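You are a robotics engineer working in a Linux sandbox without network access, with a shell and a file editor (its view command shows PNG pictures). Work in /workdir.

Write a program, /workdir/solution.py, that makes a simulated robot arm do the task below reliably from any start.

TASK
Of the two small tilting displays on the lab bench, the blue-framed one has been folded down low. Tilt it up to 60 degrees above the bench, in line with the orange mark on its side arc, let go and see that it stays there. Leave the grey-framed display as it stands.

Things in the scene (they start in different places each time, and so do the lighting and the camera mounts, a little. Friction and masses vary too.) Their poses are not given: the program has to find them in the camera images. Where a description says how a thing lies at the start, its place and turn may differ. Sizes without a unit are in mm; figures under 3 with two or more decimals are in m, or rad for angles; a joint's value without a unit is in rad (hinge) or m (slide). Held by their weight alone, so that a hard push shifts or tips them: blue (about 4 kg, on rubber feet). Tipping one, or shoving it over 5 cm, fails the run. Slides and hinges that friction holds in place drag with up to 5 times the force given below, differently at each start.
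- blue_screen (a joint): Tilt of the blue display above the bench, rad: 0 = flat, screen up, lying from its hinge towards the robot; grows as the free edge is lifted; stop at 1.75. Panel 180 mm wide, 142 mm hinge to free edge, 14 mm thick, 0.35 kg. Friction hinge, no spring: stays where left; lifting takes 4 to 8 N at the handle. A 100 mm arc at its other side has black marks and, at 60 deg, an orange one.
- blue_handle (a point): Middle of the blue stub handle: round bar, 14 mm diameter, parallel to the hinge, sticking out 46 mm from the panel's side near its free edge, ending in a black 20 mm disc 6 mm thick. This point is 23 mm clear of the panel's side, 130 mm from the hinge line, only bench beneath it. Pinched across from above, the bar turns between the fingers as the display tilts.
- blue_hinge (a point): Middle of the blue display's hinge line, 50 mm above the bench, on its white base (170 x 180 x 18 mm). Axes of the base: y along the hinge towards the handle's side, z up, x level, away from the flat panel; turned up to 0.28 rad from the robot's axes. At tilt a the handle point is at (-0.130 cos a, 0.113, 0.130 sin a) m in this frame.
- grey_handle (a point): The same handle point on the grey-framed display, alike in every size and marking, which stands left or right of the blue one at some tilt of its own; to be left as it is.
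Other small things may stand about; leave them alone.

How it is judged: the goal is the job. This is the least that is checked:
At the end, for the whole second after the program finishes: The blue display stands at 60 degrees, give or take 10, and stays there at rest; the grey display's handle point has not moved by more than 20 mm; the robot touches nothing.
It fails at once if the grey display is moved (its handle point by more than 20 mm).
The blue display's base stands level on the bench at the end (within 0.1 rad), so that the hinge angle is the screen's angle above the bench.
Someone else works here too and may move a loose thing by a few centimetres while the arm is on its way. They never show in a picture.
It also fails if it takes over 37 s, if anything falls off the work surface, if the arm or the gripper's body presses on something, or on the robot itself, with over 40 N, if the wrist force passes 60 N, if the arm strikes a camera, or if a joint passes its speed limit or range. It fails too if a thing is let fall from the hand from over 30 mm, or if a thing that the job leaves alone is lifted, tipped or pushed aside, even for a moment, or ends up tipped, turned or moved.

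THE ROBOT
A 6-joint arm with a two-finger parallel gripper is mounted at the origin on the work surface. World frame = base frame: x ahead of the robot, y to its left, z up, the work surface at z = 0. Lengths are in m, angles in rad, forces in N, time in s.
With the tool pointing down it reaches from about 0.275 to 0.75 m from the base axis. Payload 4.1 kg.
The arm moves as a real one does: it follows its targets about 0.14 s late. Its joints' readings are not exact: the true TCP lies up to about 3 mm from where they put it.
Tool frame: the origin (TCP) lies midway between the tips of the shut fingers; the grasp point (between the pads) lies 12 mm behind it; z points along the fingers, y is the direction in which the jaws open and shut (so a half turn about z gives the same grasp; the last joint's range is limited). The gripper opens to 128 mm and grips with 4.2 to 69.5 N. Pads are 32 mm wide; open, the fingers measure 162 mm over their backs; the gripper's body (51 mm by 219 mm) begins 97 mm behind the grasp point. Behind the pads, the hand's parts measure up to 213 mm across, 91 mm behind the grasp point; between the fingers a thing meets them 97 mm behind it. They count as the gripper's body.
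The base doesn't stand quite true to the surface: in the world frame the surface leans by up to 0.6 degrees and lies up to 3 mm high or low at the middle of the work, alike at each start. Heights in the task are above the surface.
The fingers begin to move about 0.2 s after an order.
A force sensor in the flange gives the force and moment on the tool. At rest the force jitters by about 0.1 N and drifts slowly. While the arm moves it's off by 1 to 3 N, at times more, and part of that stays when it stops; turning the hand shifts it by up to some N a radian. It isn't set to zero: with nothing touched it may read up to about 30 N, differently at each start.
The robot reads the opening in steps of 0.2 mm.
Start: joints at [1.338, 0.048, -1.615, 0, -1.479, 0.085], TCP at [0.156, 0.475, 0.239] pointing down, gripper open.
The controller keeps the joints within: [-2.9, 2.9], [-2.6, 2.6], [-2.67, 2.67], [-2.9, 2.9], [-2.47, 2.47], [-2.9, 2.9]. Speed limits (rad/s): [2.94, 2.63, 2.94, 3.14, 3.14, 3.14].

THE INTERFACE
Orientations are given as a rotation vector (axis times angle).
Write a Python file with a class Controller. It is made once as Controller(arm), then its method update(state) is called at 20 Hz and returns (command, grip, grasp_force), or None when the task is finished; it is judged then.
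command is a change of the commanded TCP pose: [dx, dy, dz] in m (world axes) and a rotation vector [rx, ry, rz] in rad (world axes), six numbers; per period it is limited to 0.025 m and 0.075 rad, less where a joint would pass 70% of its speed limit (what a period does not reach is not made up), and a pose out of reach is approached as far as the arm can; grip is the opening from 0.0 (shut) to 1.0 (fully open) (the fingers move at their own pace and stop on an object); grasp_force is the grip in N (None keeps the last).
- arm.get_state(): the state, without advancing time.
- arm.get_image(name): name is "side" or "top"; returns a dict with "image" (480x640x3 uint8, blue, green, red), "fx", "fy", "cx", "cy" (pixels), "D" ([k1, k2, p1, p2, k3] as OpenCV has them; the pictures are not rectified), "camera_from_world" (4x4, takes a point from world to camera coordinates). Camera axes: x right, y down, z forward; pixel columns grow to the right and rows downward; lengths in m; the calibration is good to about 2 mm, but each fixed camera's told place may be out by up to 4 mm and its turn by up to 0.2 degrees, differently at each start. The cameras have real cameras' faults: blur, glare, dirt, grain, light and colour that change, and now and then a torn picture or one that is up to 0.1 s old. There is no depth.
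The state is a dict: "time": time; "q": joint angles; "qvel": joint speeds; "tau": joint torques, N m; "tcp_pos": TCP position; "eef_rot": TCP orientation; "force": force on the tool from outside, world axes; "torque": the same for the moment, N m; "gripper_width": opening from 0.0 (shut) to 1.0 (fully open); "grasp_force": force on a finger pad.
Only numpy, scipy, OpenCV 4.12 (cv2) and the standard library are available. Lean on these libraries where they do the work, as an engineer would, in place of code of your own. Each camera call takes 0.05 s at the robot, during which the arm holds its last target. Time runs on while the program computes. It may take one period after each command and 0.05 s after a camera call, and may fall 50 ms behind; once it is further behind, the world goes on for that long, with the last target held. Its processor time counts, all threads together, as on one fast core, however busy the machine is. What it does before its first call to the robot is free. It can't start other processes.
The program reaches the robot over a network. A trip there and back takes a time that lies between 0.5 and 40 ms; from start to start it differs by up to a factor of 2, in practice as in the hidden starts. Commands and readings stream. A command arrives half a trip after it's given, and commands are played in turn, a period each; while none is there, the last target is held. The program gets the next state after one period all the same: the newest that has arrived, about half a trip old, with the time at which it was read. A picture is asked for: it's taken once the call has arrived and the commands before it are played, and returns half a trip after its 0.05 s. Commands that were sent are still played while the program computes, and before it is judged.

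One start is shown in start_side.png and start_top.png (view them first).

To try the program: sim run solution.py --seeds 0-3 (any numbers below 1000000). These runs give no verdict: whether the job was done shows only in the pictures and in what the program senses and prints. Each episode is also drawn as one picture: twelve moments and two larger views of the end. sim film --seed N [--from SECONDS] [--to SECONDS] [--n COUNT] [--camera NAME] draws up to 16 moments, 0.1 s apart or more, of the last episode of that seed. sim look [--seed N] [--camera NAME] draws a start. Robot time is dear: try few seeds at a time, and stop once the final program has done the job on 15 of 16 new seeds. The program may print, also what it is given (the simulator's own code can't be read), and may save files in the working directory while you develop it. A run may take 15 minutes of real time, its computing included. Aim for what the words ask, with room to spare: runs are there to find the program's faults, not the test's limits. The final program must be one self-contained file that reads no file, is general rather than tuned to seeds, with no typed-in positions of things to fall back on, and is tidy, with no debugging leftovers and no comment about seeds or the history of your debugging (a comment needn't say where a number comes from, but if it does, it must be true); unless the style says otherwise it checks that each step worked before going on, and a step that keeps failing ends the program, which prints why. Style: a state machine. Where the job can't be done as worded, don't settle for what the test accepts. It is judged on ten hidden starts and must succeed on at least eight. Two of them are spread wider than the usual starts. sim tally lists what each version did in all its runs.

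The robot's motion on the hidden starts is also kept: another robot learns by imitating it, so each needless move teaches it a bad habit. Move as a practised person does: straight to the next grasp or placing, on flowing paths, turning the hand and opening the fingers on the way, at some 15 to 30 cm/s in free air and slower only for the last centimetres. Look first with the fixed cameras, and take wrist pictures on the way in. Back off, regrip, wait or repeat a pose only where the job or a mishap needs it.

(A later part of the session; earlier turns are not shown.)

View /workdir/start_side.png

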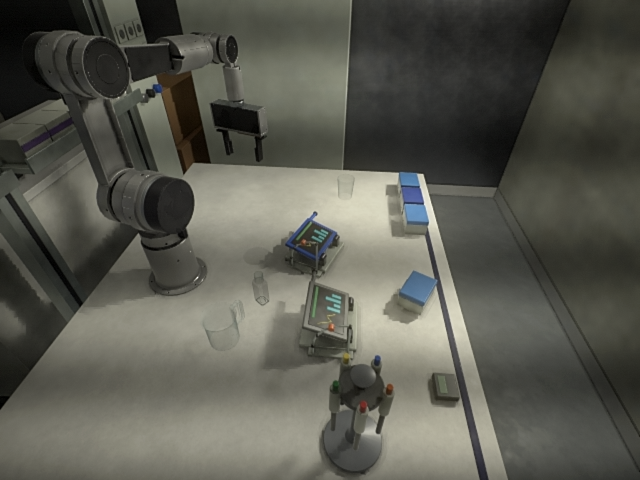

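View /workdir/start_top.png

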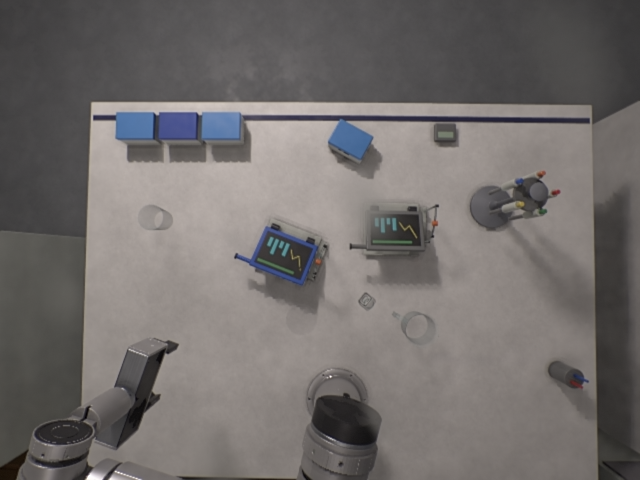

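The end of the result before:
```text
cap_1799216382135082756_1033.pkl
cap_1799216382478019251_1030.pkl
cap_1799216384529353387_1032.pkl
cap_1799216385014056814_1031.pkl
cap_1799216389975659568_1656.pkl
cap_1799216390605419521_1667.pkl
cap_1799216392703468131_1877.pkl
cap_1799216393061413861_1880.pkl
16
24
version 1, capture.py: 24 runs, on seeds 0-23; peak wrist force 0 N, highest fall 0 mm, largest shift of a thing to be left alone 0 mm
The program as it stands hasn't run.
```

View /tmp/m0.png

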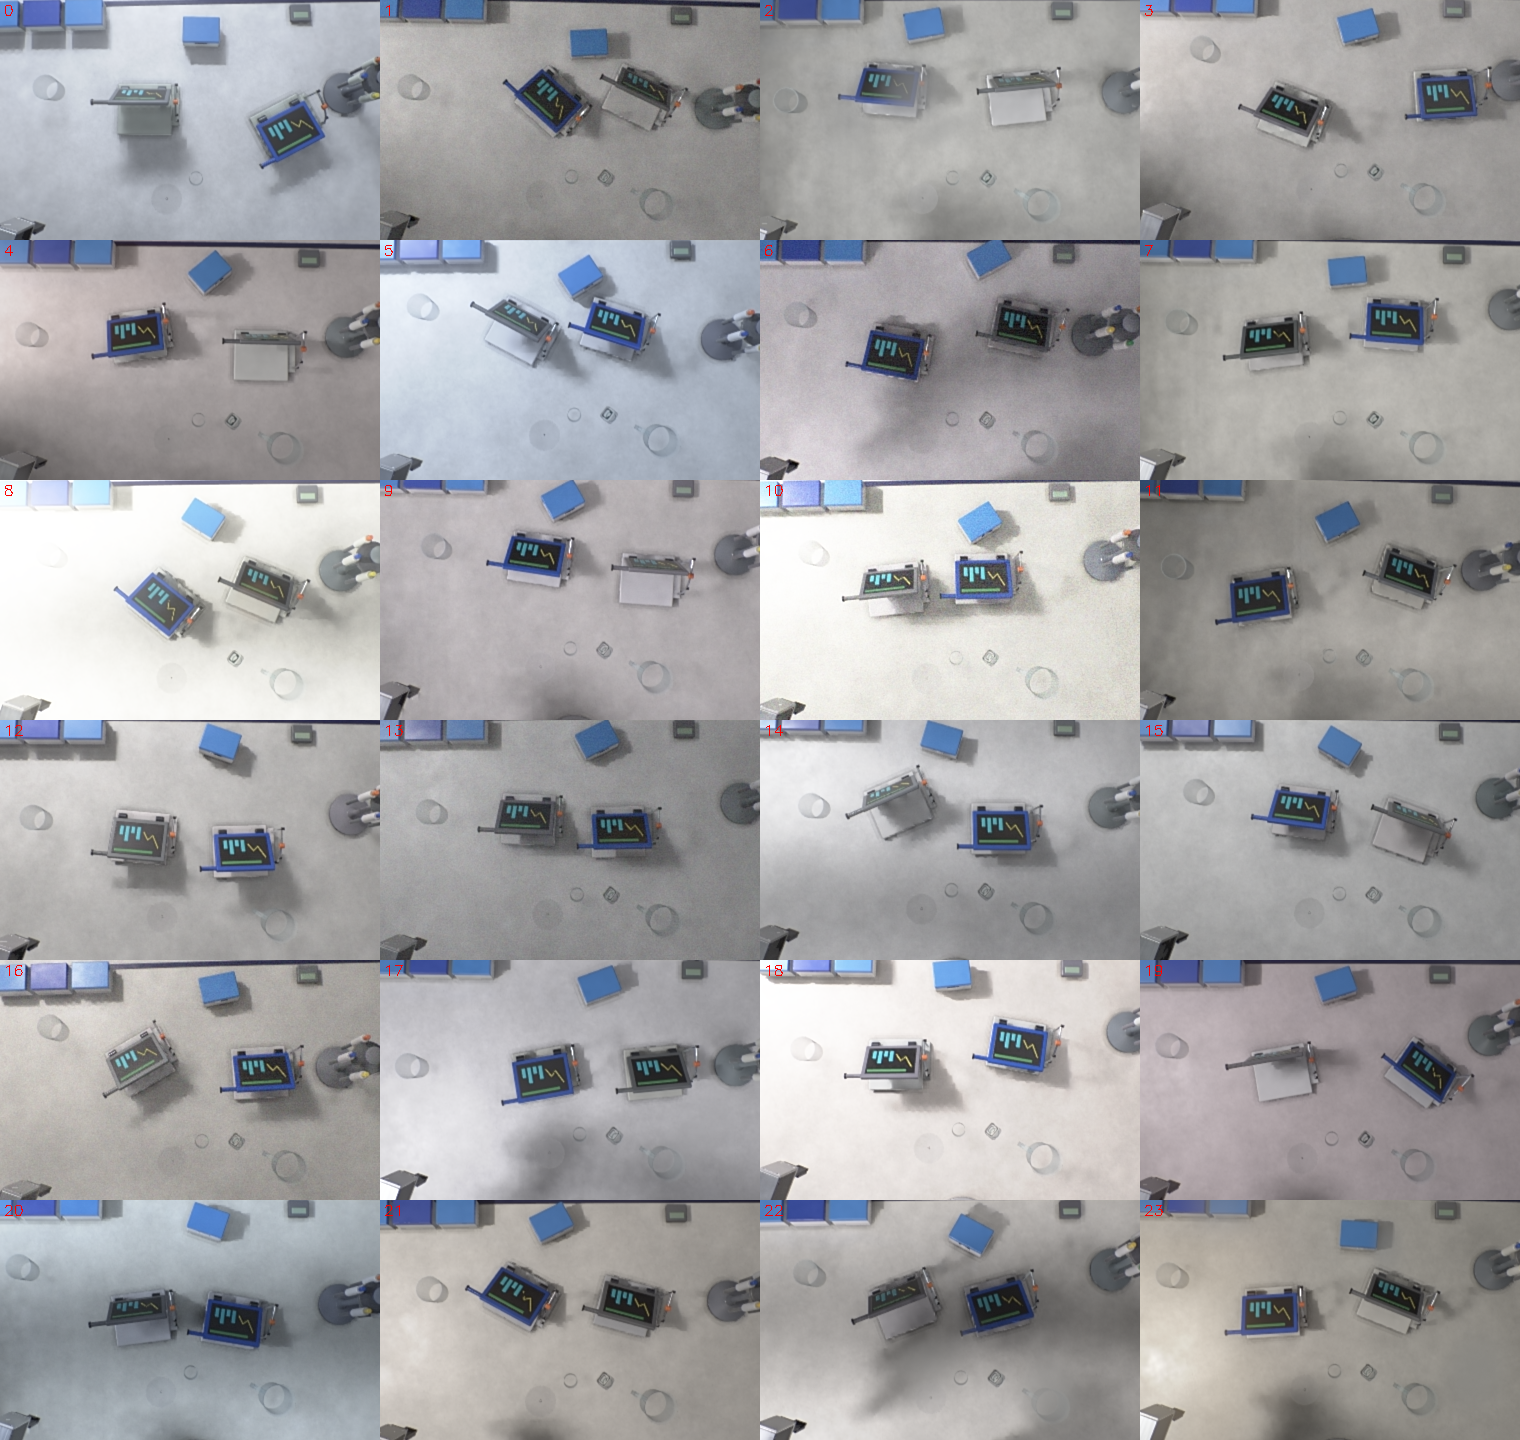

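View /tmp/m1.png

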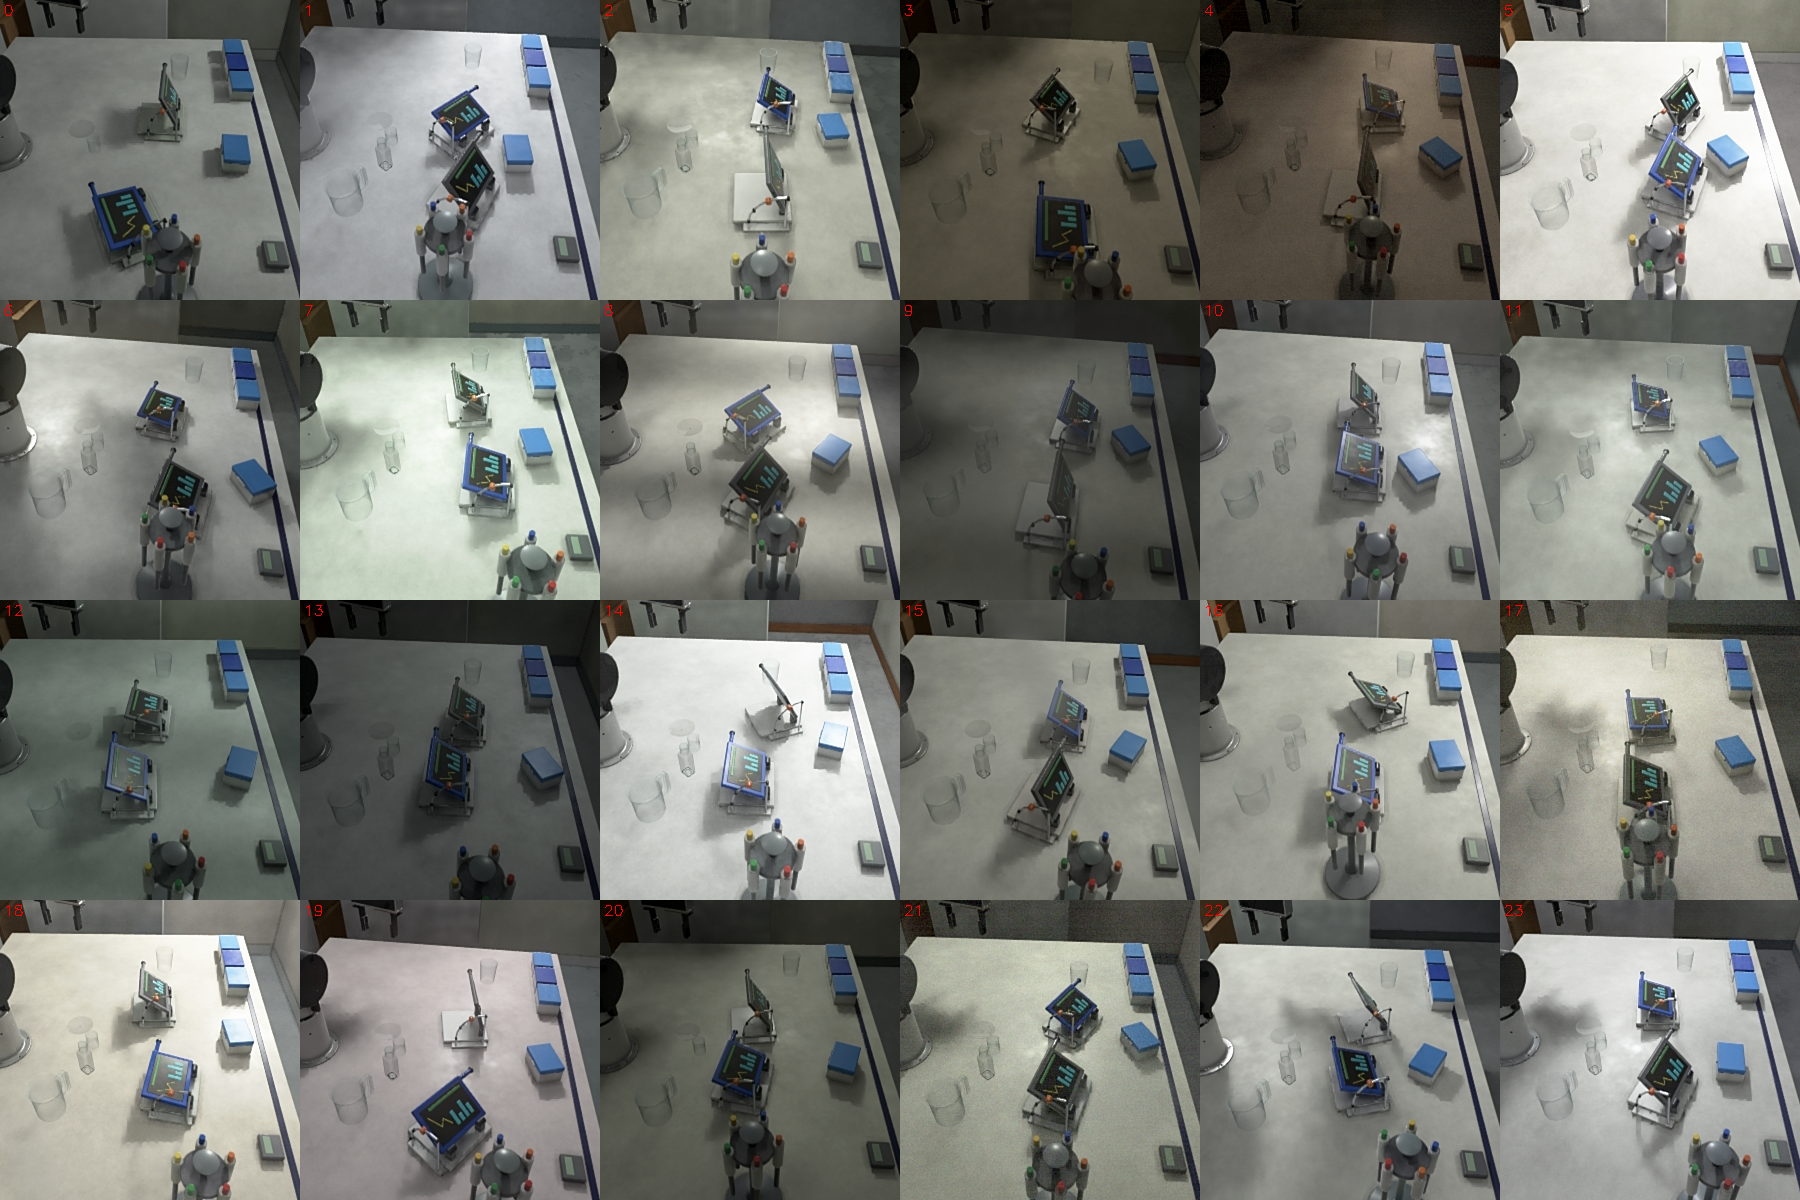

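```bash
cd /workdir; cat > learn.py <<'E'
import pickle,glob,cv2,numpy as np
from scipy.optimize import minimize
from scipy import ndimage as ni
fs=sorted(glob.glob('data/cap*'))
def proj(c,P):
    T=c['camera_from_world'];K=np.array([[c['fx'],0,c['cx']],[0,c['fy'],c['cy']],[0,0,1]])
    return cv2.projectPoints(P.reshape(-1,3).astype(float),cv2.Rodrigues(T[:3,:3])[0],T[:3,3].copy(),K,c['D'])[0].reshape(P.shape[:-1]+(2,))
def W(p,L):
    x,y,w,a=p[:4]; ex=np.array([np.cos(w),np.sin(w),0]);ey=np.array([-np.sin(w),np.cos(w),0]);ez=np.array([0,0,1.])
    return np.array([x,y,.05])+L@np.array([-np.cos(a)*ex+np.sin(a)*ez,ey,np.sin(a)*ex+np.cos(a)*ez])
def blue(im):
    f=im.astype(np.float32)+8; f/=np.median(f[150:380,200:450].reshape(-1,3),0); f=cv2.GaussianBlur(f,(0,0),.7)
    return np.clip((f[...,0]-f[...,1])/(f.sum(2)/3+.1),0,.6)
def ring(u0,u1,v,n=12):
    t=np.linspace(0,1,n)
    return np.array([(u0+(u1-u0)*s,k*v,.007) for s in t for k in(-1,1)]+[(u,v*(2*s-1),.007) for s in t for u in(u0,u1)])
R=np.vstack([ring(.016,.136,.084),[(.13,v,0) for v in np.linspace(.095,.13,8)]]); I=ring(.034,.118,.066,8)
if __name__=='__main__':
  out=[];tiles=[]
  for f in fs:
    d=pickle.load(open(f,'rb'));cs=[d['imgs'][0][1],d['imgs'][1][1]];B=[blue(c['image']) for c in cs]
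    m=cv2.morphologyEx((B[0]>.2).astype(np.uint8),cv2.MORPH_CLOSE,np.ones((3,3)));m[:180]=0
    n,l,s,ce=cv2.connectedComponentsWithStats(m);k=1+np.argmax(s[1:,2]*s[1:,3]-s[1:,4])
    c=cs[0];T=np.linalg.inv(c['camera_from_world']);r=T[:3,:3]@[(ce[k,0]-c['cx'])/c['fx'],(ce[k,1]-c['cy'])/c['fy'],1];P=T[:3,3]+r*(.085-T[2,3])/r[2]
    def cost(p,sg):
        t=0
        for c,b in zip(cs,sg):
            S=lambda L:ni.map_coordinates(b,proj(c,W(p,L))[:,::-1].T,order=1).mean()
            t-=S(R)-.5*S(I)
        return t
    G=[cv2.GaussianBlur(b,(0,0),1.5) for b in B];best=None
    for w in(-.5,0,.5):
        p=np.array([P[0]+.07*np.cos(w),P[1]+.07*np.sin(w),w,.4])
        r=minimize(cost,p,args=(G,),method='Nelder-Mead',options=dict(initial_simplex=np.vstack([p,p+np.diag([.01,.01,.15,.15])])))
        if best is None or r.fun<best.fun:best=r
    p=best.x;p=minimize(cost,p,args=(B,),method='Nelder-Mead').x;out.append(p);print(p.round(3))
    U,V=np.meshgrid(np.arange(-.03,.17,.0005),np.arange(.16,-.14,-.0005),indexing='ij')
    q=proj(cs[0],W(p,np.stack([U,V,U*0+.007],-1))).astype(np.float32)
    tiles.append(cv2.remap(cs[0]['image'],q[...,0],q[...,1],cv2.INTER_CUBIC).astype(np.float32))
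  np.save('/tmp/p0.npy',out)
  ref=np.mean(tiles,0)
  for it in range(2):
    al=[]
    for t in tiles:
        M=np.eye(2,3,dtype=np.float32);mk=np.zeros(t.shape[:2],np.uint8);mk[90:330,150:490]=1
        _,M=cv2.findTransformECC(ref[...,1].copy(),t[...,1].copy(),M,cv2.MOTION_AFFINE,(3,50,1e-5),mk,5)
        al.append(cv2.warpAffine(t,M,t.shape[1::-1],flags=cv2.INTER_LINEAR|cv2.WARP_INVERSE_MAP))
    ref=np.mean(al,0)
  im=cv2.resize(np.clip(ref*1.3,0,255).astype(np.uint8),None,fx=2.5,fy=2.5)
  for u in range(-20,170,10): cv2.line(im,(0,(u+30)*5),(1500,(u+30)*5),(255,255,255) if u==0 else (90,90,90),1);cv2.putText(im,str(u),(0,(u+30)*5),0,.5,(0,0,255))
  for v in range(-130,160,10): cv2.line(im,((160-v)*5,0),((160-v)*5,1000),(255,255,255) if v==0 else (90,90,90),1);cv2.putText(im,str(v),((160-v)*5,15),0,.5,(0,0,255))
  cv2.imwrite('/tmp/tex.png',im)
E
python3 learn.py
```

View /tmp/tex.png

```text
[ 0.539 -0.246  0.461  0.002]
[ 0.624  0.053 -0.717  0.428]
[ 0.674  0.214 -0.091  0.587]
[ 0.647 -0.307  0.095  0.173]
[0.662 0.239 0.162 0.39 ]
[ 0.663 -0.129 -0.319  0.6  ]
[ 0.603  0.196 -0.166  0.174]
[ 0.697 -0.149 -0.05   0.351]
[ 0.554  0.105 -0.67   0.421]
[ 0.679  0.133 -0.119  0.632]
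[ 0.649 -0.071 -0.006  0.352]
[0.575 0.258 0.185 0.315]
[ 0.536 -0.134  0.03   0.505]
[ 0.59  -0.119 -0.001  0.609]
[ 0.591 -0.128  0.014  0.318]
[ 0.653  0.145 -0.122  0.597]
[ 0.605 -0.176  0.036  0.501]
[0.576 0.162 0.204 0.07 ]
[ 0.67  -0.172 -0.146  0.203]
[ 0.595 -0.31  -0.658  0.525]
[ 0.557 -0.129 -0.172  0.291]
[ 0.661  0.158 -0.509  0.363]
[ 0.615 -0.084  0.264  0.401]
[0.575 0.235 0.087 0.349]
```

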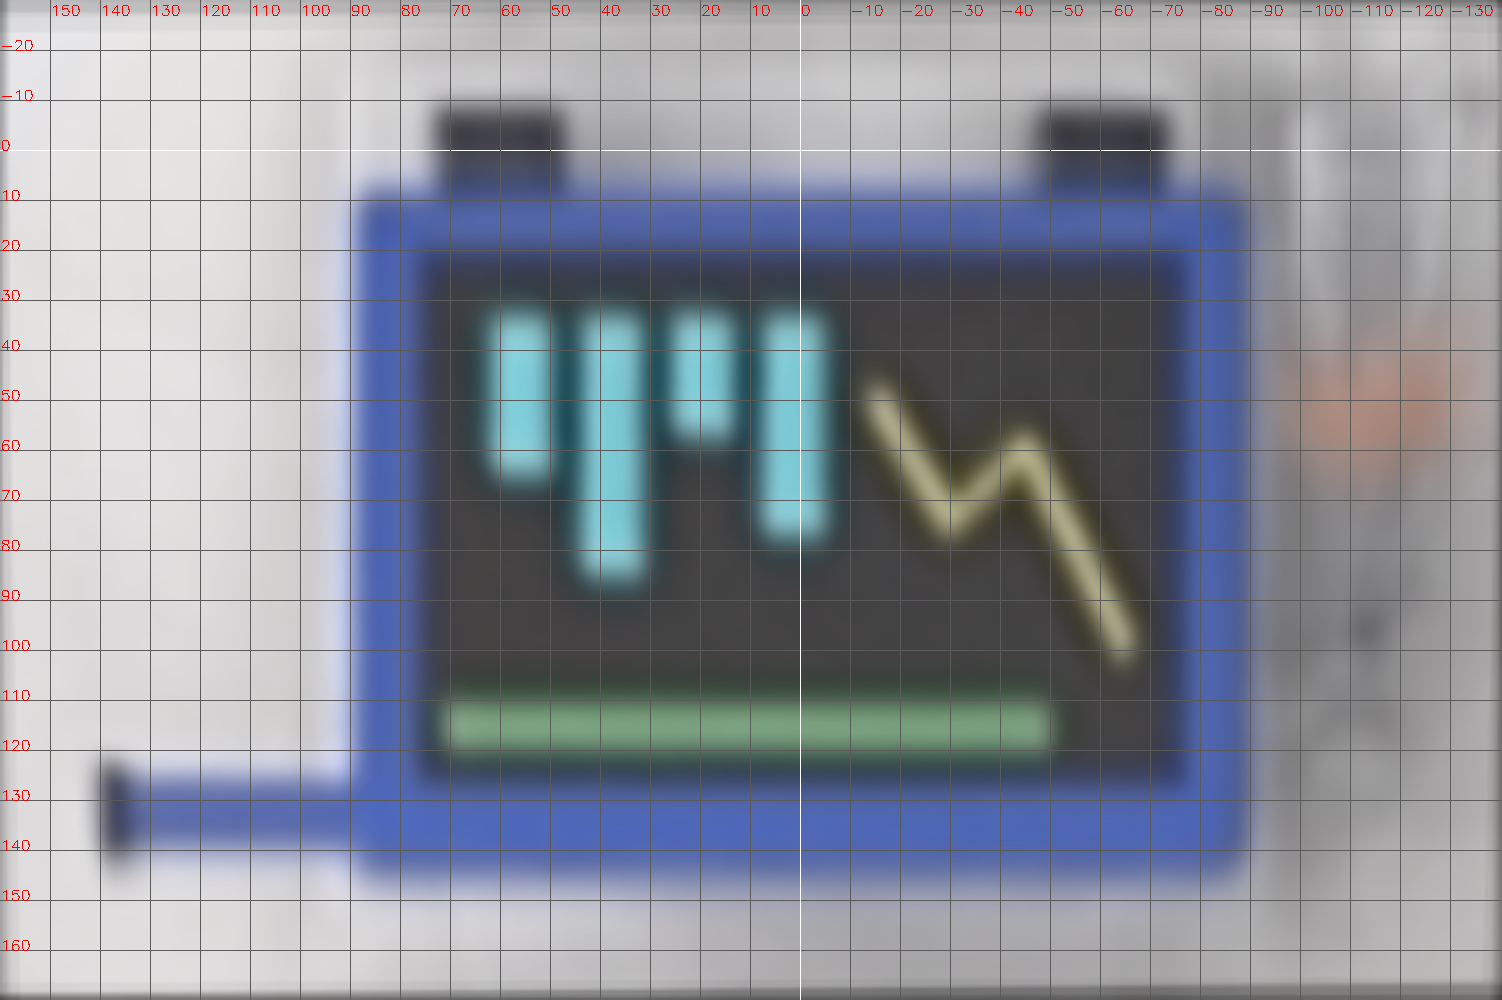

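```bash
cd /workdir; cat > vis.py <<'E'
import cv2
import numpy as np
from scipy.spatial.transform import Rotation

cv2.setNumThreads(1)

# ---------------------------------------------------------------- the display
# A pose is (x, y, yaw, tilt): the middle of the hinge, the base's turn and the panel's tilt.
# Panel coordinates are (u, v, w): from the hinge to the free edge, along the hinge, out of the screen.
HINGE_HEIGHT = 0.050
HANDLE = np.array([0.130, 0.113, 0.0])
BAR_RADIUS = 0.007
PANEL = np.array([[0.008, -0.090, -0.007], [0.142, 0.090, 0.007]])
PANEL_MIDDLE = np.array([0.075, 0.0, 0.007])
# Rectangles (u0, u1, v0, v1) on the panel's face, measured in camera pictures.
FACE = 0.008
SCREEN = (0.020, 0.126, -0.078, 0.078)
CYAN_BARS = [(0.032, 0.066, 0.050, 0.062), (0.032, 0.086, 0.032, 0.044),
             (0.032, 0.058, 0.014, 0.026), (0.032, 0.078, -0.004, 0.008)]
GREEN_BAR = (0.109, 0.120, -0.050, 0.070)
BLUE, CYAN, GREEN, LIGHT = range(4)


def base_axes(yaw):
    c, s = np.cos(yaw), np.sin(yaw)
    return np.array([[c, s, 0.0], [-s, c, 0.0], [0.0, 0.0, 1.0]])


def panel_axes(yaw, tilt):
    c, s = np.cos(tilt), np.sin(tilt)
    return np.array([[-c, 0.0, s], [0.0, 1.0, 0.0], [s, 0.0, c]]) @ base_axes(yaw)


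def to_world(pose, points):
    return np.array([pose[0], pose[1], HINGE_HEIGHT]) + points @ panel_axes(pose[2], pose[3])


def line(a, b, spacing):
    a, b = np.asarray(a, float), np.asarray(b, float)
    n = max(1, round(np.linalg.norm(b - a) / spacing))
    return a + np.outer((np.arange(n) + 0.5) / n, b - a)


def sides(rect, grow=0.0):
    """The four sides of a rectangle on the face, as (start, end, outward normal)."""
    u0, u1, v0, v1 = np.add(rect, [-grow, grow, -grow, grow])
    return [((u0, v0, FACE), (u0, v1, FACE), (-1, 0, 0)), ((u1, v0, FACE), (u1, v1, FACE), (1, 0, 0)),
            ((u0, v0, FACE), (u1, v0, FACE), (0, -1, 0)), ((u0, v1, FACE), (u1, v1, FACE), (0, 1, 0))]


def colour_probes():
    """Groups of panel points (map, weight, points) whose weighted colours sum high at the true pose."""
    def ring(grow, spacing):
        return np.vstack([line(a, b, spacing) for a, b, _ in sides(SCREEN, grow)])
    u = np.mean(GREEN_BAR[:2])
    green = line((u, GREEN_BAR[2], FACE), (u, GREEN_BAR[3], FACE), 0.02)
    cyan = np.vstack([line((u0, (v0 + v1) / 2, FACE), (u1, (v0 + v1) / 2, FACE), 0.025)
                      for u0, u1, v0, v1 in CYAN_BARS])
    frame = np.vstack([ring(0.006, 0.035), line(HANDLE - (0, 0.02, 0), HANDLE + (0, 0.02, 0), 0.02)])
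    not_frame = np.vstack([ring(-0.016, 0.06), ring(0.032, 0.07)])
    return [(BLUE, 1.0, frame), (BLUE, -1.0, not_frame), (GREEN, 0.4, green), (CYAN, 0.3, cyan)]


PROBES = colour_probes()


def visible_edges(eye):
    """Edges seen from `eye` (panel coordinates) as (start, end, direction in which the map falls, map)."""
    edges = []
    facing = np.array([eye < PANEL[0], eye > PANEL[1]])
    for along in range(3):
        i, j = (along + 1) % 3, (along + 2) % 3
        for si, sj in np.ndindex(2, 2):
            if facing[si, i] != facing[sj, j]:
                ends, out = PANEL.copy(), np.zeros(3)
                ends[:, i], ends[:, j] = PANEL[si, i], PANEL[sj, j]
                out[i], out[j] = 2 * si - 1, 2 * sj - 1
                edges.append((*ends, out, BLUE))
    across = np.cross(eye - HANDLE, (0, 1, 0))
    across /= np.linalg.norm(across)
    for out in (across, -across):
        middle = HANDLE + BAR_RADIUS * out
        edges.append((middle - (0, 0.018, 0), middle + (0, 0.018, 0), out, BLUE))
    if eye[2] > 0.2 * np.linalg.norm(eye):
        edges += [(a, b, np.negative(out), BLUE) for a, b, out in sides(SCREEN)]
        edges += [(*side, LIGHT) for bar in CYAN_BARS + [GREEN_BAR] for side in sides(bar)]
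    return edges


class View:
    """One rectified picture, as colour maps that depend little on the lighting."""
    _rectifiers = {}

    def __init__(self, name, shot):
        K = np.array([[shot["fx"], 0, shot["cx"]], [0, shot["fy"], shot["cy"]], [0, 0, 1]])
        size = shot["image"].shape[1::-1]
        if name not in self._rectifiers:
            self._rectifiers[name] = cv2.initUndistortRectifyMap(
                K, np.asarray(shot["D"], float), None, K, size, cv2.CV_16SC2)
        self.image = cv2.remap(shot["image"], *self._rectifiers[name], cv2.INTER_LINEAR)
        self.P = K @ np.asarray(shot["camera_from_world"])[:3]
        self.eye = np.linalg.inv(shot["camera_from_world"])[:3, 3]

    def develop(self, bench):
        """Make the maps, taking the bench at the given points as white."""
        white = np.median(sample(self.image, self.project(bench)), axis=0)
        image = cv2.GaussianBlur(self.image, (3, 3), 0.6).astype(np.float32)
        b, g, r = (c / max(w, 5.0) for c, w in zip(cv2.split(image), white.astype(np.float32)))
        self.maps = [b - g, np.minimum(b, g) - r, g - np.maximum(b, r), g]
        self.masks = [cv2.GaussianBlur(np.clip(m / full, 0, 1), (5, 5), 1.2)
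                      for m, full in zip(self.maps, (0.22, 0.25, 0.12))]
        return self

    def project(self, points):
        h = points @ self.P[:, :3].T + self.P[:, 3]
        return h[..., :2] / h[..., 2:]


def sample(image, pixels):
    grid = pixels.astype(np.float32).reshape(-1, pixels.shape[-2], 2)
    values = cv2.remap(image, grid, None, cv2.INTER_LINEAR)
    return values.reshape(pixels.shape[:-1] + image.shape[2:])


def search(views, middles, yaws, tilts):
    """The pose with the best colour match, among those with the panel's middle at one of `middles`."""
    points = np.vstack([p for _, _, p in PROBES])
    splits = np.cumsum([len(p) for _, _, p in PROBES])[:-1]
    best_score, best = -np.inf, None
    for yaw in yaws:
        for tilt in tilts:
            hinges = middles - (PANEL_MIDDLE @ panel_axes(yaw, tilt))[:2]
            shape = to_world((0, 0, yaw, tilt), points)
            score = 0.0
            for view in views:
                a = (hinges @ view.P[:, :2].T + view.P[:, 3]).T.astype(np.float32)
                b = (shape @ view.P[:, :3].T).T.astype(np.float32)
                h = a[:, None, :] + b[:, :, None]
                columns, rows = np.split(h[0] / h[2], splits), np.split(h[1] / h[2], splits)
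                for (kind, weight, _), x, y in zip(PROBES, columns, rows):
                    score = score + weight * cv2.remap(view.masks[kind], x, y, cv2.INTER_LINEAR).mean(0)
            k = np.argmax(score)
            if score[k] > best_score:
                best_score, best = score[k], np.array([*hinges[k], yaw, tilt])
    return best


def grid(middle, half, step):
    axes = [m + np.arange(-h, h + 1e-9, step) for m, h in zip(middle, np.broadcast_to(half, 2))]
    return np.stack(np.meshgrid(*axes), -1).reshape(-1, 2)


def match_edges(view, pose, shift, reach):
    """Find the model's edges in a view: panel points, image normals, found pixels and weights."""
    eye = panel_axes(pose[2], pose[3]) @ (view.eye - to_world(pose, np.zeros(3)))
    edges = visible_edges(eye)
    lines = [line(a, b, 0.008) for a, b, _, _ in edges]
    index = np.repeat(np.arange(len(edges)), [len(p) for p in lines])
    start, end, out, kind = (np.array(column)[index] for column in zip(*edges))
    points = np.vstack(lines)

    def pixels(p):
        return view.project(to_world(pose, p) + shift)
    at = pixels(points)
    normal = (pixels(end) - pixels(start))[:, ::-1] * (1, -1)
    normal /= np.linalg.norm(normal, axis=1, keepdims=True) + 1e-9
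    normal *= np.sign(np.sum(normal * (pixels(points + 0.002 * out) - at), axis=1, keepdims=True))

    step = 0.5
    offsets = np.arange(-reach - 1, reach + 1.01, step)
    rays = at[:, None] + offsets[:, None] * normal[:, None]
    profile = np.where((kind == BLUE)[:, None], sample(view.maps[BLUE], rays), sample(view.maps[LIGHT], rays))
    fall = profile[:, :-2] - profile[:, 2:]
    k = 1 + np.argmax(fall[:, 1:-1] * np.exp(-0.5 * (offsets[2:-2] / reach) ** 2), axis=1)
    before, peak, after = (fall[np.arange(len(k)), k + d] for d in (-1, 0, 1))
    bend = np.maximum(2 * peak - before - after, 1e-6)
    found = offsets[k + 1] + step * np.clip(0.5 * (after - before) / bend, -1, 1)
    weight = np.clip(peak / np.where(kind == BLUE, 0.05, 0.10) - 0.25, 0, 1)
    MATCH.append((index, start, end, out, kind, found, weight, np.sum(normal * (pixels(points + 0.001 * out) - at), axis=1)))
    return points, normal, at + found[:, None] * normal, weight
MATCH=[]

def refine(views, pose, shifts=None):
    """Fit the pose to the edges in all views.

    Each camera may be a few mm out, so each gets a shift of its own; known `shifts` are held.
    Returns the pose, the shifts and, per view, the share of edge points that agree.
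    """
    stiffness = 1 / (0.004 if shifts is None else 0.0005) ** 2
    prior = np.r_[pose, np.zeros(3 * len(views)) if shifts is None else np.ravel(shifts)]
    information = np.r_[1 / np.square([0.05, 0.05, 0.3, 0.3]), np.full(3 * len(views), stiffness)]
    x = prior.copy()
    for reach in (3.5, 2.5, 1.5, 1.5, 1.5):
        H, g, support = np.diag(information), information * (prior - x), []
        for n, view in enumerate(views):
            own = np.r_[0:4, 4 + 3 * n:7 + 3 * n]
            points, normal, found, weight = match_edges(view, x[:4], x[own[4:]], reach)

            def miss(p):
                return np.sum(normal * (view.project(to_world(p, points) + p[4:]) - found), axis=1)
            r = miss(x[own])
            J = np.stack([miss(x[own] + d) - r for d in 1e-5 * np.eye(7)], axis=1) / 1e-5
            w = weight / (1 + (r / (0.4 * reach)) ** 2)
            H[np.ix_(own, own)] += J.T @ (J * w[:, None])
            g[own] -= J.T @ (w * r)
            support.append(np.mean(weight * (np.abs(r) < 0.8)))
        x += np.linalg.solve(H, g)
    return x[:4], x[4:].reshape(-1, 3), np.array(support)


def search_near(views, pose, distance, turn, tilt_range):
    middles = grid(to_world(pose, PANEL_MIDDLE)[:2], distance, 0.006)
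    return search(views, middles, pose[2] + np.arange(-turn, turn + 1e-9, 0.1),
                  pose[3] + np.arange(-tilt_range, tilt_range + 1e-9, 0.12))

WORKSPACE = grid((0.525, 0.0), (0.25, 0.55), 0.012)
def find_display(views):
    top = views[0]
    pose = search([top], WORKSPACE, np.arange(-1.05, 1.06, 0.175), [0.4])
    return refine(views, search_near(views, pose, 0.018, 0.1, 0.36))
E
cat > tv.py <<'E'
import pickle,glob,time,sys,collections
from vis import *
import vis
fs=sorted(glob.glob('data/cap*'));p0=np.load('/tmp/p0.npy');T=[];acc=collections.defaultdict(list);out=[]
bench=np.c_[WORKSPACE[::7],np.zeros(len(WORKSPACE[::7]))]
def draw(v,p,s,S=3,h=45):
    c=v.project(to_world(p,PANEL_MIDDLE)[None])[0].astype(int);o=c-h
    im=cv2.resize(cv2.getRectSubPix(v.image,(2*h+1,2*h+1),tuple(map(float,c))),None,fx=S,fy=S,interpolation=cv2.INTER_CUBIC)
    im=np.clip(im*(170/np.percentile(im,80)),0,255).astype(np.uint8)
    for a,b,_,k in visible_edges(panel_axes(*p[2:])@(v.eye-to_world(p,np.zeros(3)))):
        q=((v.project(to_world(p,np.array([a,b]))+s)-o+.5)*S-.5)*16
        cv2.line(im,tuple(q[0].astype(int)),tuple(q[1].astype(int)),(0,0,255),1,cv2.LINE_AA,4)
    return im
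if __name__=='__main__':
  for k,f in enumerate(fs):
    d=pickle.load(open(f,'rb'));R=[]
    for j in(0,2):
        t=time.process_time();V=[View(*x).develop(bench) for x in d['imgs'][j:j+2]];t1=time.process_time()
        p,s,su=find_display(V);R.append(p);t2=time.process_time()
        for cam,(idx,a,b,o,kind,fo,w,sc) in enumerate(vis.MATCH[-2:]):
            for i in np.unique(idx):
                m=(idx==i)&(w>.5)
                if m.sum(): 
                    z=np.argmax(idx==i); 
                    if abs(o[z]).max()==1: acc[(tuple(a[z].round(4).tolist()),tuple(o[z].tolist()),cam)].append(np.median(fo[m]/sc[m]))
    out.append(p)
    pt=refine(V[:1],p)[0];ps=refine(V[1:],p)[0]
    print(k,p.round(3),su.round(2),'rep',((R[0]-R[1])*1e3).round(0),'tilt t/s',round(pt[3]-p[3],3),round(ps[3]-p[3],3),'sh',(s*1e3).round(0).ravel(),round(t1-t,3),round(t2-t1,3))
    T+= [draw(v,p,x) for v,x in zip(V,s)]
  np.save('/tmp/p1.npy',out)
  cv2.imwrite('/tmp/fit.png',np.vstack([np.hstack(T[i:i+8]) for i in range(0,48,8)]))
  for k in sorted(acc): print(k,len(acc[k]),np.median(acc[k]).round(2),np.std(acc[k]).round(2))
E
OMP_NUM_THREADS=1 python3 tv.py
```

View /tmp/fit.png

```text
0 [ 0.537 -0.248  0.45   0.099] [0.91 0.77] rep [-0.  0.  0. -3.] tilt t/s -0.11 0.008 sh [-1. -0. -5.  1.  0. -7.] 0.035 0.071
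1 [ 0.625  0.057 -0.719  0.412] [0.89 0.8 ] rep [-0.  0.  0. -2.] tilt t/s 0.007 -0.012 sh [ 2. -3. -6. -2.  3. -2.] 0.017 0.073
2 [ 0.675  0.218 -0.087  0.581] [0.61 0.7 ] rep [-0.  0.  1.  3.] tilt t/s -0.004 0.001 sh [ 2. -1. -2. -2.  1. -1.] 0.016 0.073
3 [ 0.646 -0.306  0.086  0.151] [0.9  0.72] rep [-0. -0.  2.  1.] tilt t/s -0.041 0.0 sh [ 0. -4. -3. -0.  4. -3.] 0.016 0.071
4 [0.661 0.241 0.164 0.397] [0.82 0.6 ] rep [ 0. -0. -4. -5.] tilt t/s -0.002 -0.001 sh [ 1. -1. -6. -1.  1. -0.] 0.016 0.072
5 [ 0.664 -0.127 -0.315  0.603] [0.83 0.73] rep [ 0. -0.  0. -0.] tilt t/s 0.007 -0.023 sh [ 0. -3. -6. -0.  3. -2.] 0.015 0.072
6 [ 0.602  0.201 -0.172  0.124] [0.87 0.74] rep [0. 0. 1. 5.] tilt t/s -0.112 0.036 sh [-1. -3. -7.  1.  3.  1.] 0.025 0.086
7 [ 0.697 -0.146 -0.05   0.337] [0.85 0.75] rep [-0. -0.  1.  3.] tilt t/s -0.003 -0.004 sh [ 1. -4. -5. -1.  4. -3.] 0.017 0.072
8 [ 0.553  0.108 -0.682  0.402] [0.88 0.79] rep [-0.  0. -1.  2.] tilt t/s -0.015 0.015 sh [-2. -3. -6.  2.  3.  0.] 0.017 0.072
9 [ 0.681  0.136 -0.126  0.585] [0.81 0.59] rep [-0.  0. -0.  1.] tilt t/s 0.003 -0.013 sh [ 1. -3. -7. -1.  3.  3.] 0.017 0.073
10 [ 0.648 -0.068 -0.001  0.328] [0.86 0.73] rep [-0. -0. -1.  1.] tilt t/s -0.004 -0.007 sh [ 4. -3. -5. -4.  3. -2.] 0.016 0.075
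11 [0.573 0.259 0.185 0.346] [0.85 0.63] rep [-0. -0.  0.  4.] tilt t/s -0.002 0.011 sh [ 1.  0. -7. -1. -0. -2.] 0.015 0.074
12 [ 0.534 -0.131  0.034  0.534] [0.84 0.66] rep [ 0. -0. -1. -0.] tilt t/s 0.003 -0.005 sh [ 3. -3. -6. -3.  3. -3.] 0.015 0.074
13 [ 0.59  -0.115  0.007  0.595] [0.85 0.78] rep [ 0. -0.  1.  0.] tilt t/s 0.002 -0.002 sh [ 3. -3. -5. -3.  3. -2.] 0.016 0.07
14 [ 0.589 -0.127  0.017  0.396] [0.87 0.72] rep [-0. -0. -0.  1.] tilt t/s 0.0 0.008 sh [-0. -1. -6.  0.  1. -5.] 0.017 0.071
15 [ 0.653  0.148 -0.122  0.604] [0.85 0.65] rep [ 0.  0.  1. -2.] tilt t/s -0.002 0.005 sh [ 0. -1. -6. -0.  1. -3.] 0.019 0.082
16 [ 0.606 -0.175  0.036  0.504] [0.82 0.71] rep [ 0. -0. -1. -2.] tilt t/s 0.006 -0.006 sh [-0. -3. -6.  0.  3. -3.] 0.02 0.068
17 [0.575 0.165 0.194 0.021] [0.94 0.68] rep [-0. -0.  2.  4.] tilt t/s -0.16 0.049 sh [-1. -3. -5.  1.  3. -2.] 0.017 0.07
18 [ 0.671 -0.17  -0.15   0.168] [0.89 0.74] rep [ 0.  0. -0. -2.] tilt t/s -0.014 0.008 sh [ 1. -4. -6. -1.  4.  1.] 0.015 0.072
19 [ 0.594 -0.309 -0.651  0.552] [0.8  0.82] rep [ 0. -0. -0. -2.] tilt t/s 0.007 -0.02 sh [ 1. -1. -6. -1.  1. -3.] 0.017 0.074
20 [ 0.556 -0.128 -0.169  0.321] [0.91 0.76] rep [ 0. -0.  0. -0.] tilt t/s -0.008 0.0 sh [-0. -2. -5.  0.  2. -3.] 0.017 0.069
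21 [ 0.656  0.159 -0.513  0.432] [0.85 0.78] rep [ 0.  0.  1. -1.] tilt t/s -0.004 0.0 sh [ 3.  2. -5. -3. -2. -3.] 0.016 0.073
22 [ 0.615 -0.082  0.26   0.382] [0.87 0.78] rep [-0. -0.  1.  2.] tilt t/s -0.014 -0.0 sh [ 1. -4. -5. -1.  4. -2.] 0.016 0.072
23 [0.574 0.238 0.082 0.343] [0.86 0.74] rep [ 0. -0. -1. -3.] tilt t/s -0.007 0.01 sh [ 4. -2. -6. -4.  2. -2.] 0.016 0.072
((0.008, -0.09, -0.007), (-1.0, -1.0, 0.0), 0) 20 -1.23 0.65
((0.008, -0.09, -0.007), (-1.0, -1.0, 0.0), 1) 36 -0.32 1.16
((0.008, -0.09, -0.007), (-1.0, 0.0, -1.0), 1) 8 0.81 0.9
((0.008, -0.09, -0.007), (0.0, -1.0, -1.0), 0) 20 -1.26 0.41
((0.008, -0.09, -0.007), (0.0, -1.0, -1.0), 1) 48 -2.04 0.5
((0.008, -0.09, 0.007), (-1.0, 0.0, 1.0), 0) 48 0.66 0.28
((0.008, -0.09, 0.007), (-1.0, 0.0, 1.0), 1) 40 0.63 0.47
((0.008, -0.09, 0.007), (0.0, -1.0, 1.0), 0) 26 -0.7 0.3
((0.008, 0.09, -0.007), (-1.0, 1.0, 0.0), 0) 26 -0.94 0.69
((0.008, 0.09, -0.007), (-1.0, 1.0, 0.0), 1) 8 -1.52 0.76
((0.008, 0.09, -0.007), (0.0, 1.0, -1.0), 0) 26 -0.19 0.23
((0.008, 0.09, 0.007), (0.0, 1.0, 1.0), 0) 22 -0.23 0.2
((0.008, 0.09, 0.007), (0.0, 1.0, 1.0), 1) 48 0.03 0.75
((0.02, -0.078, 0.008), (0.0, 1.0, 0.0), 0) 46 2.44 0.55
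((0.02, -0.078, 0.008), (0.0, 1.0, 0.0), 1) 48 1.06 0.71
((0.02, -0.078, 0.008), (1.0, 0.0, 0.0), 0) 48 1.76 0.73
((0.02, -0.078, 0.008), (1.0, 0.0, 0.0), 1) 48 0.7 0.9
((0.02, 0.078, 0.008), (0.0, -1.0, 0.0), 0) 48 1.48 0.66
((0.02, 0.078, 0.008), (0.0, -1.0, 0.0), 1) 47 4.87 2.75
((0.032, -0.004, 0.008), (-1.0, 0.0, 0.0), 0) 48 -1.68 0.92
((0.032, -0.004, 0.008), (-1.0, 0.0, 0.0), 1) 48 -2.45 1.11
((0.032, -0.004, 0.008), (0.0, -1.0, 0.0), 0) 48 0.51 0.46
((0.032, -0.004, 0.008), (0.0, -1.0, 0.0), 1) 48 0.91 1.44
((0.032, 0.008, 0.008), (0.0, 1.0, 0.0), 0) 48 -1.09 0.18
((0.032, 0.008, 0.008), (0.0, 1.0, 0.0), 1) 48 -0.96 0.69
((0.032, 0.014, 0.008), (-1.0, 0.0, 0.0), 0) 48 -1.39 0.74
((0.032, 0.014, 0.008), (-1.0, 0.0, 0.0), 1) 48 -2.22 0.97
((0.032, 0.014, 0.008), (0.0, -1.0, 0.0), 0) 48 -0.36 0.41
((0.032, 0.014, 0.008), (0.0, -1.0, 0.0), 1) 42 -0.72 0.73
((0.032, 0.026, 0.008), (0.0, 1.0, 0.0), 0) 48 -1.15 0.35
((0.032, 0.026, 0.008), (0.0, 1.0, 0.0), 1) 48 -1.3 1.06
((0.032, 0.032, 0.008), (-1.0, 0.0, 0.0), 0) 48 -1.69 0.68
((0.032, 0.032, 0.008), (-1.0, 0.0, 0.0), 1) 48 -2.18 0.92
((0.032, 0.032, 0.008), (0.0, -1.0, 0.0), 0) 48 -0.14 0.28
((0.032, 0.032, 0.008), (0.0, -1.0, 0.0), 1) 48 -0.07 1.45
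((0.032, 0.044, 0.008), (0.0, 1.0, 0.0), 0) 48 -0.73 0.31
((0.032, 0.044, 0.008), (0.0, 1.0, 0.0), 1) 48 -0.64 0.56
((0.032, 0.05, 0.008), (-1.0, 0.0, 0.0), 0) 48 -1.71 0.97
((0.032, 0.05, 0.008), (-1.0, 0.0, 0.0), 1) 47 -2.46 0.96
((0.032, 0.05, 0.008), (0.0, -1.0, 0.0), 0) 48 -0.86 0.32
((0.032, 0.05, 0.008), (0.0, -1.0, 0.0), 1) 40 -1.06 0.71
((0.032, 0.062, 0.008), (0.0, 1.0, 0.0), 0) 48 -0.08 0.31
((0.032, 0.062, 0.008), (0.0, 1.0, 0.0), 1) 46 -0.12 0.76
((0.058, 0.014, 0.008), (1.0, 0.0, 0.0), 0) 48 -0.5 0.63
((0.058, 0.014, 0.008), (1.0, 0.0, 0.0), 1) 48 -1.07 0.75
((0.066, 0.05, 0.008), (1.0, 0.0, 0.0), 0) 48 -0.46 0.57
((0.066, 0.05, 0.008), (1.0, 0.0, 0.0), 1) 48 -1.24 0.97
((0.078, -0.004, 0.008), (1.0, 0.0, 0.0), 0) 48 -0.63 0.43
((0.078, -0.004, 0.008), (1.0, 0.0, 0.0), 1) 48 -0.83 0.74
((0.086, 0.032, 0.008), (1.0, 0.0, 0.0), 0) 48 -0.34 0.43
((0.086, 0.032, 0.008), (1.0, 0.0, 0.0), 1) 48 -1.08 0.97
((0.109, -0.05, 0.008), (-1.0, 0.0, 0.0), 0) 48 -1.65 0.42
((0.109, -0.05, 0.008), (-1.0, 0.0, 0.0), 1) 48 -2.86 0.76
((0.109, -0.05, 0.008), (0.0, -1.0, 0.0), 0) 46 0.06 0.73
((0.109, -0.05, 0.008), (0.0, -1.0, 0.0), 1) 48 -0.29 2.32
((0.109, 0.07, 0.008), (0.0, 1.0, 0.0), 0) 46 1.02 0.68
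((0.109, 0.07, 0.008), (0.0, 1.0, 0.0), 1) 19 1.9 1.75
((0.12, -0.05, 0.008), (1.0, 0.0, 0.0), 0) 48 0.38 0.2
((0.12, -0.05, 0.008), (1.0, 0.0, 0.0), 1) 48 0.1 0.48
((0.126, -0.078, 0.008), (-1.0, 0.0, 0.0), 0) 48 0.38 0.37
((0.126, -0.078, 0.008), (-1.0, 0.0, 0.0), 1) 48 -0.08 0.72
((0.142, -0.09, -0.007), (1.0, -1.0, 0.0), 0) 24 -2.2 0.46
((0.142, -0.09, -0.007), (1.0, -1.0, 0.0), 1) 12 -2.34 1.92
((0.142, -0.09, -0.007), (1.0, 0.0, -1.0), 0) 46 -2.2 0.42
((0.142, -0.09, -0.007), (1.0, 0.0, -1.0), 1) 36 -2.05 0.9
((0.142, -0.09, 0.007), (1.0, 0.0, 1.0), 0) 2 -0.44 0.04
((0.142, -0.09, 0.007), (1.0, 0.0, 1.0), 1) 12 -0.73 0.36
((0.142, 0.09, -0.007), (1.0, 1.0, 0.0), 0) 24 -1.63 0.48
((0.142, 0.09, -0.007), (1.0, 1.0, 0.0), 1) 36 -1.49 0.87
```

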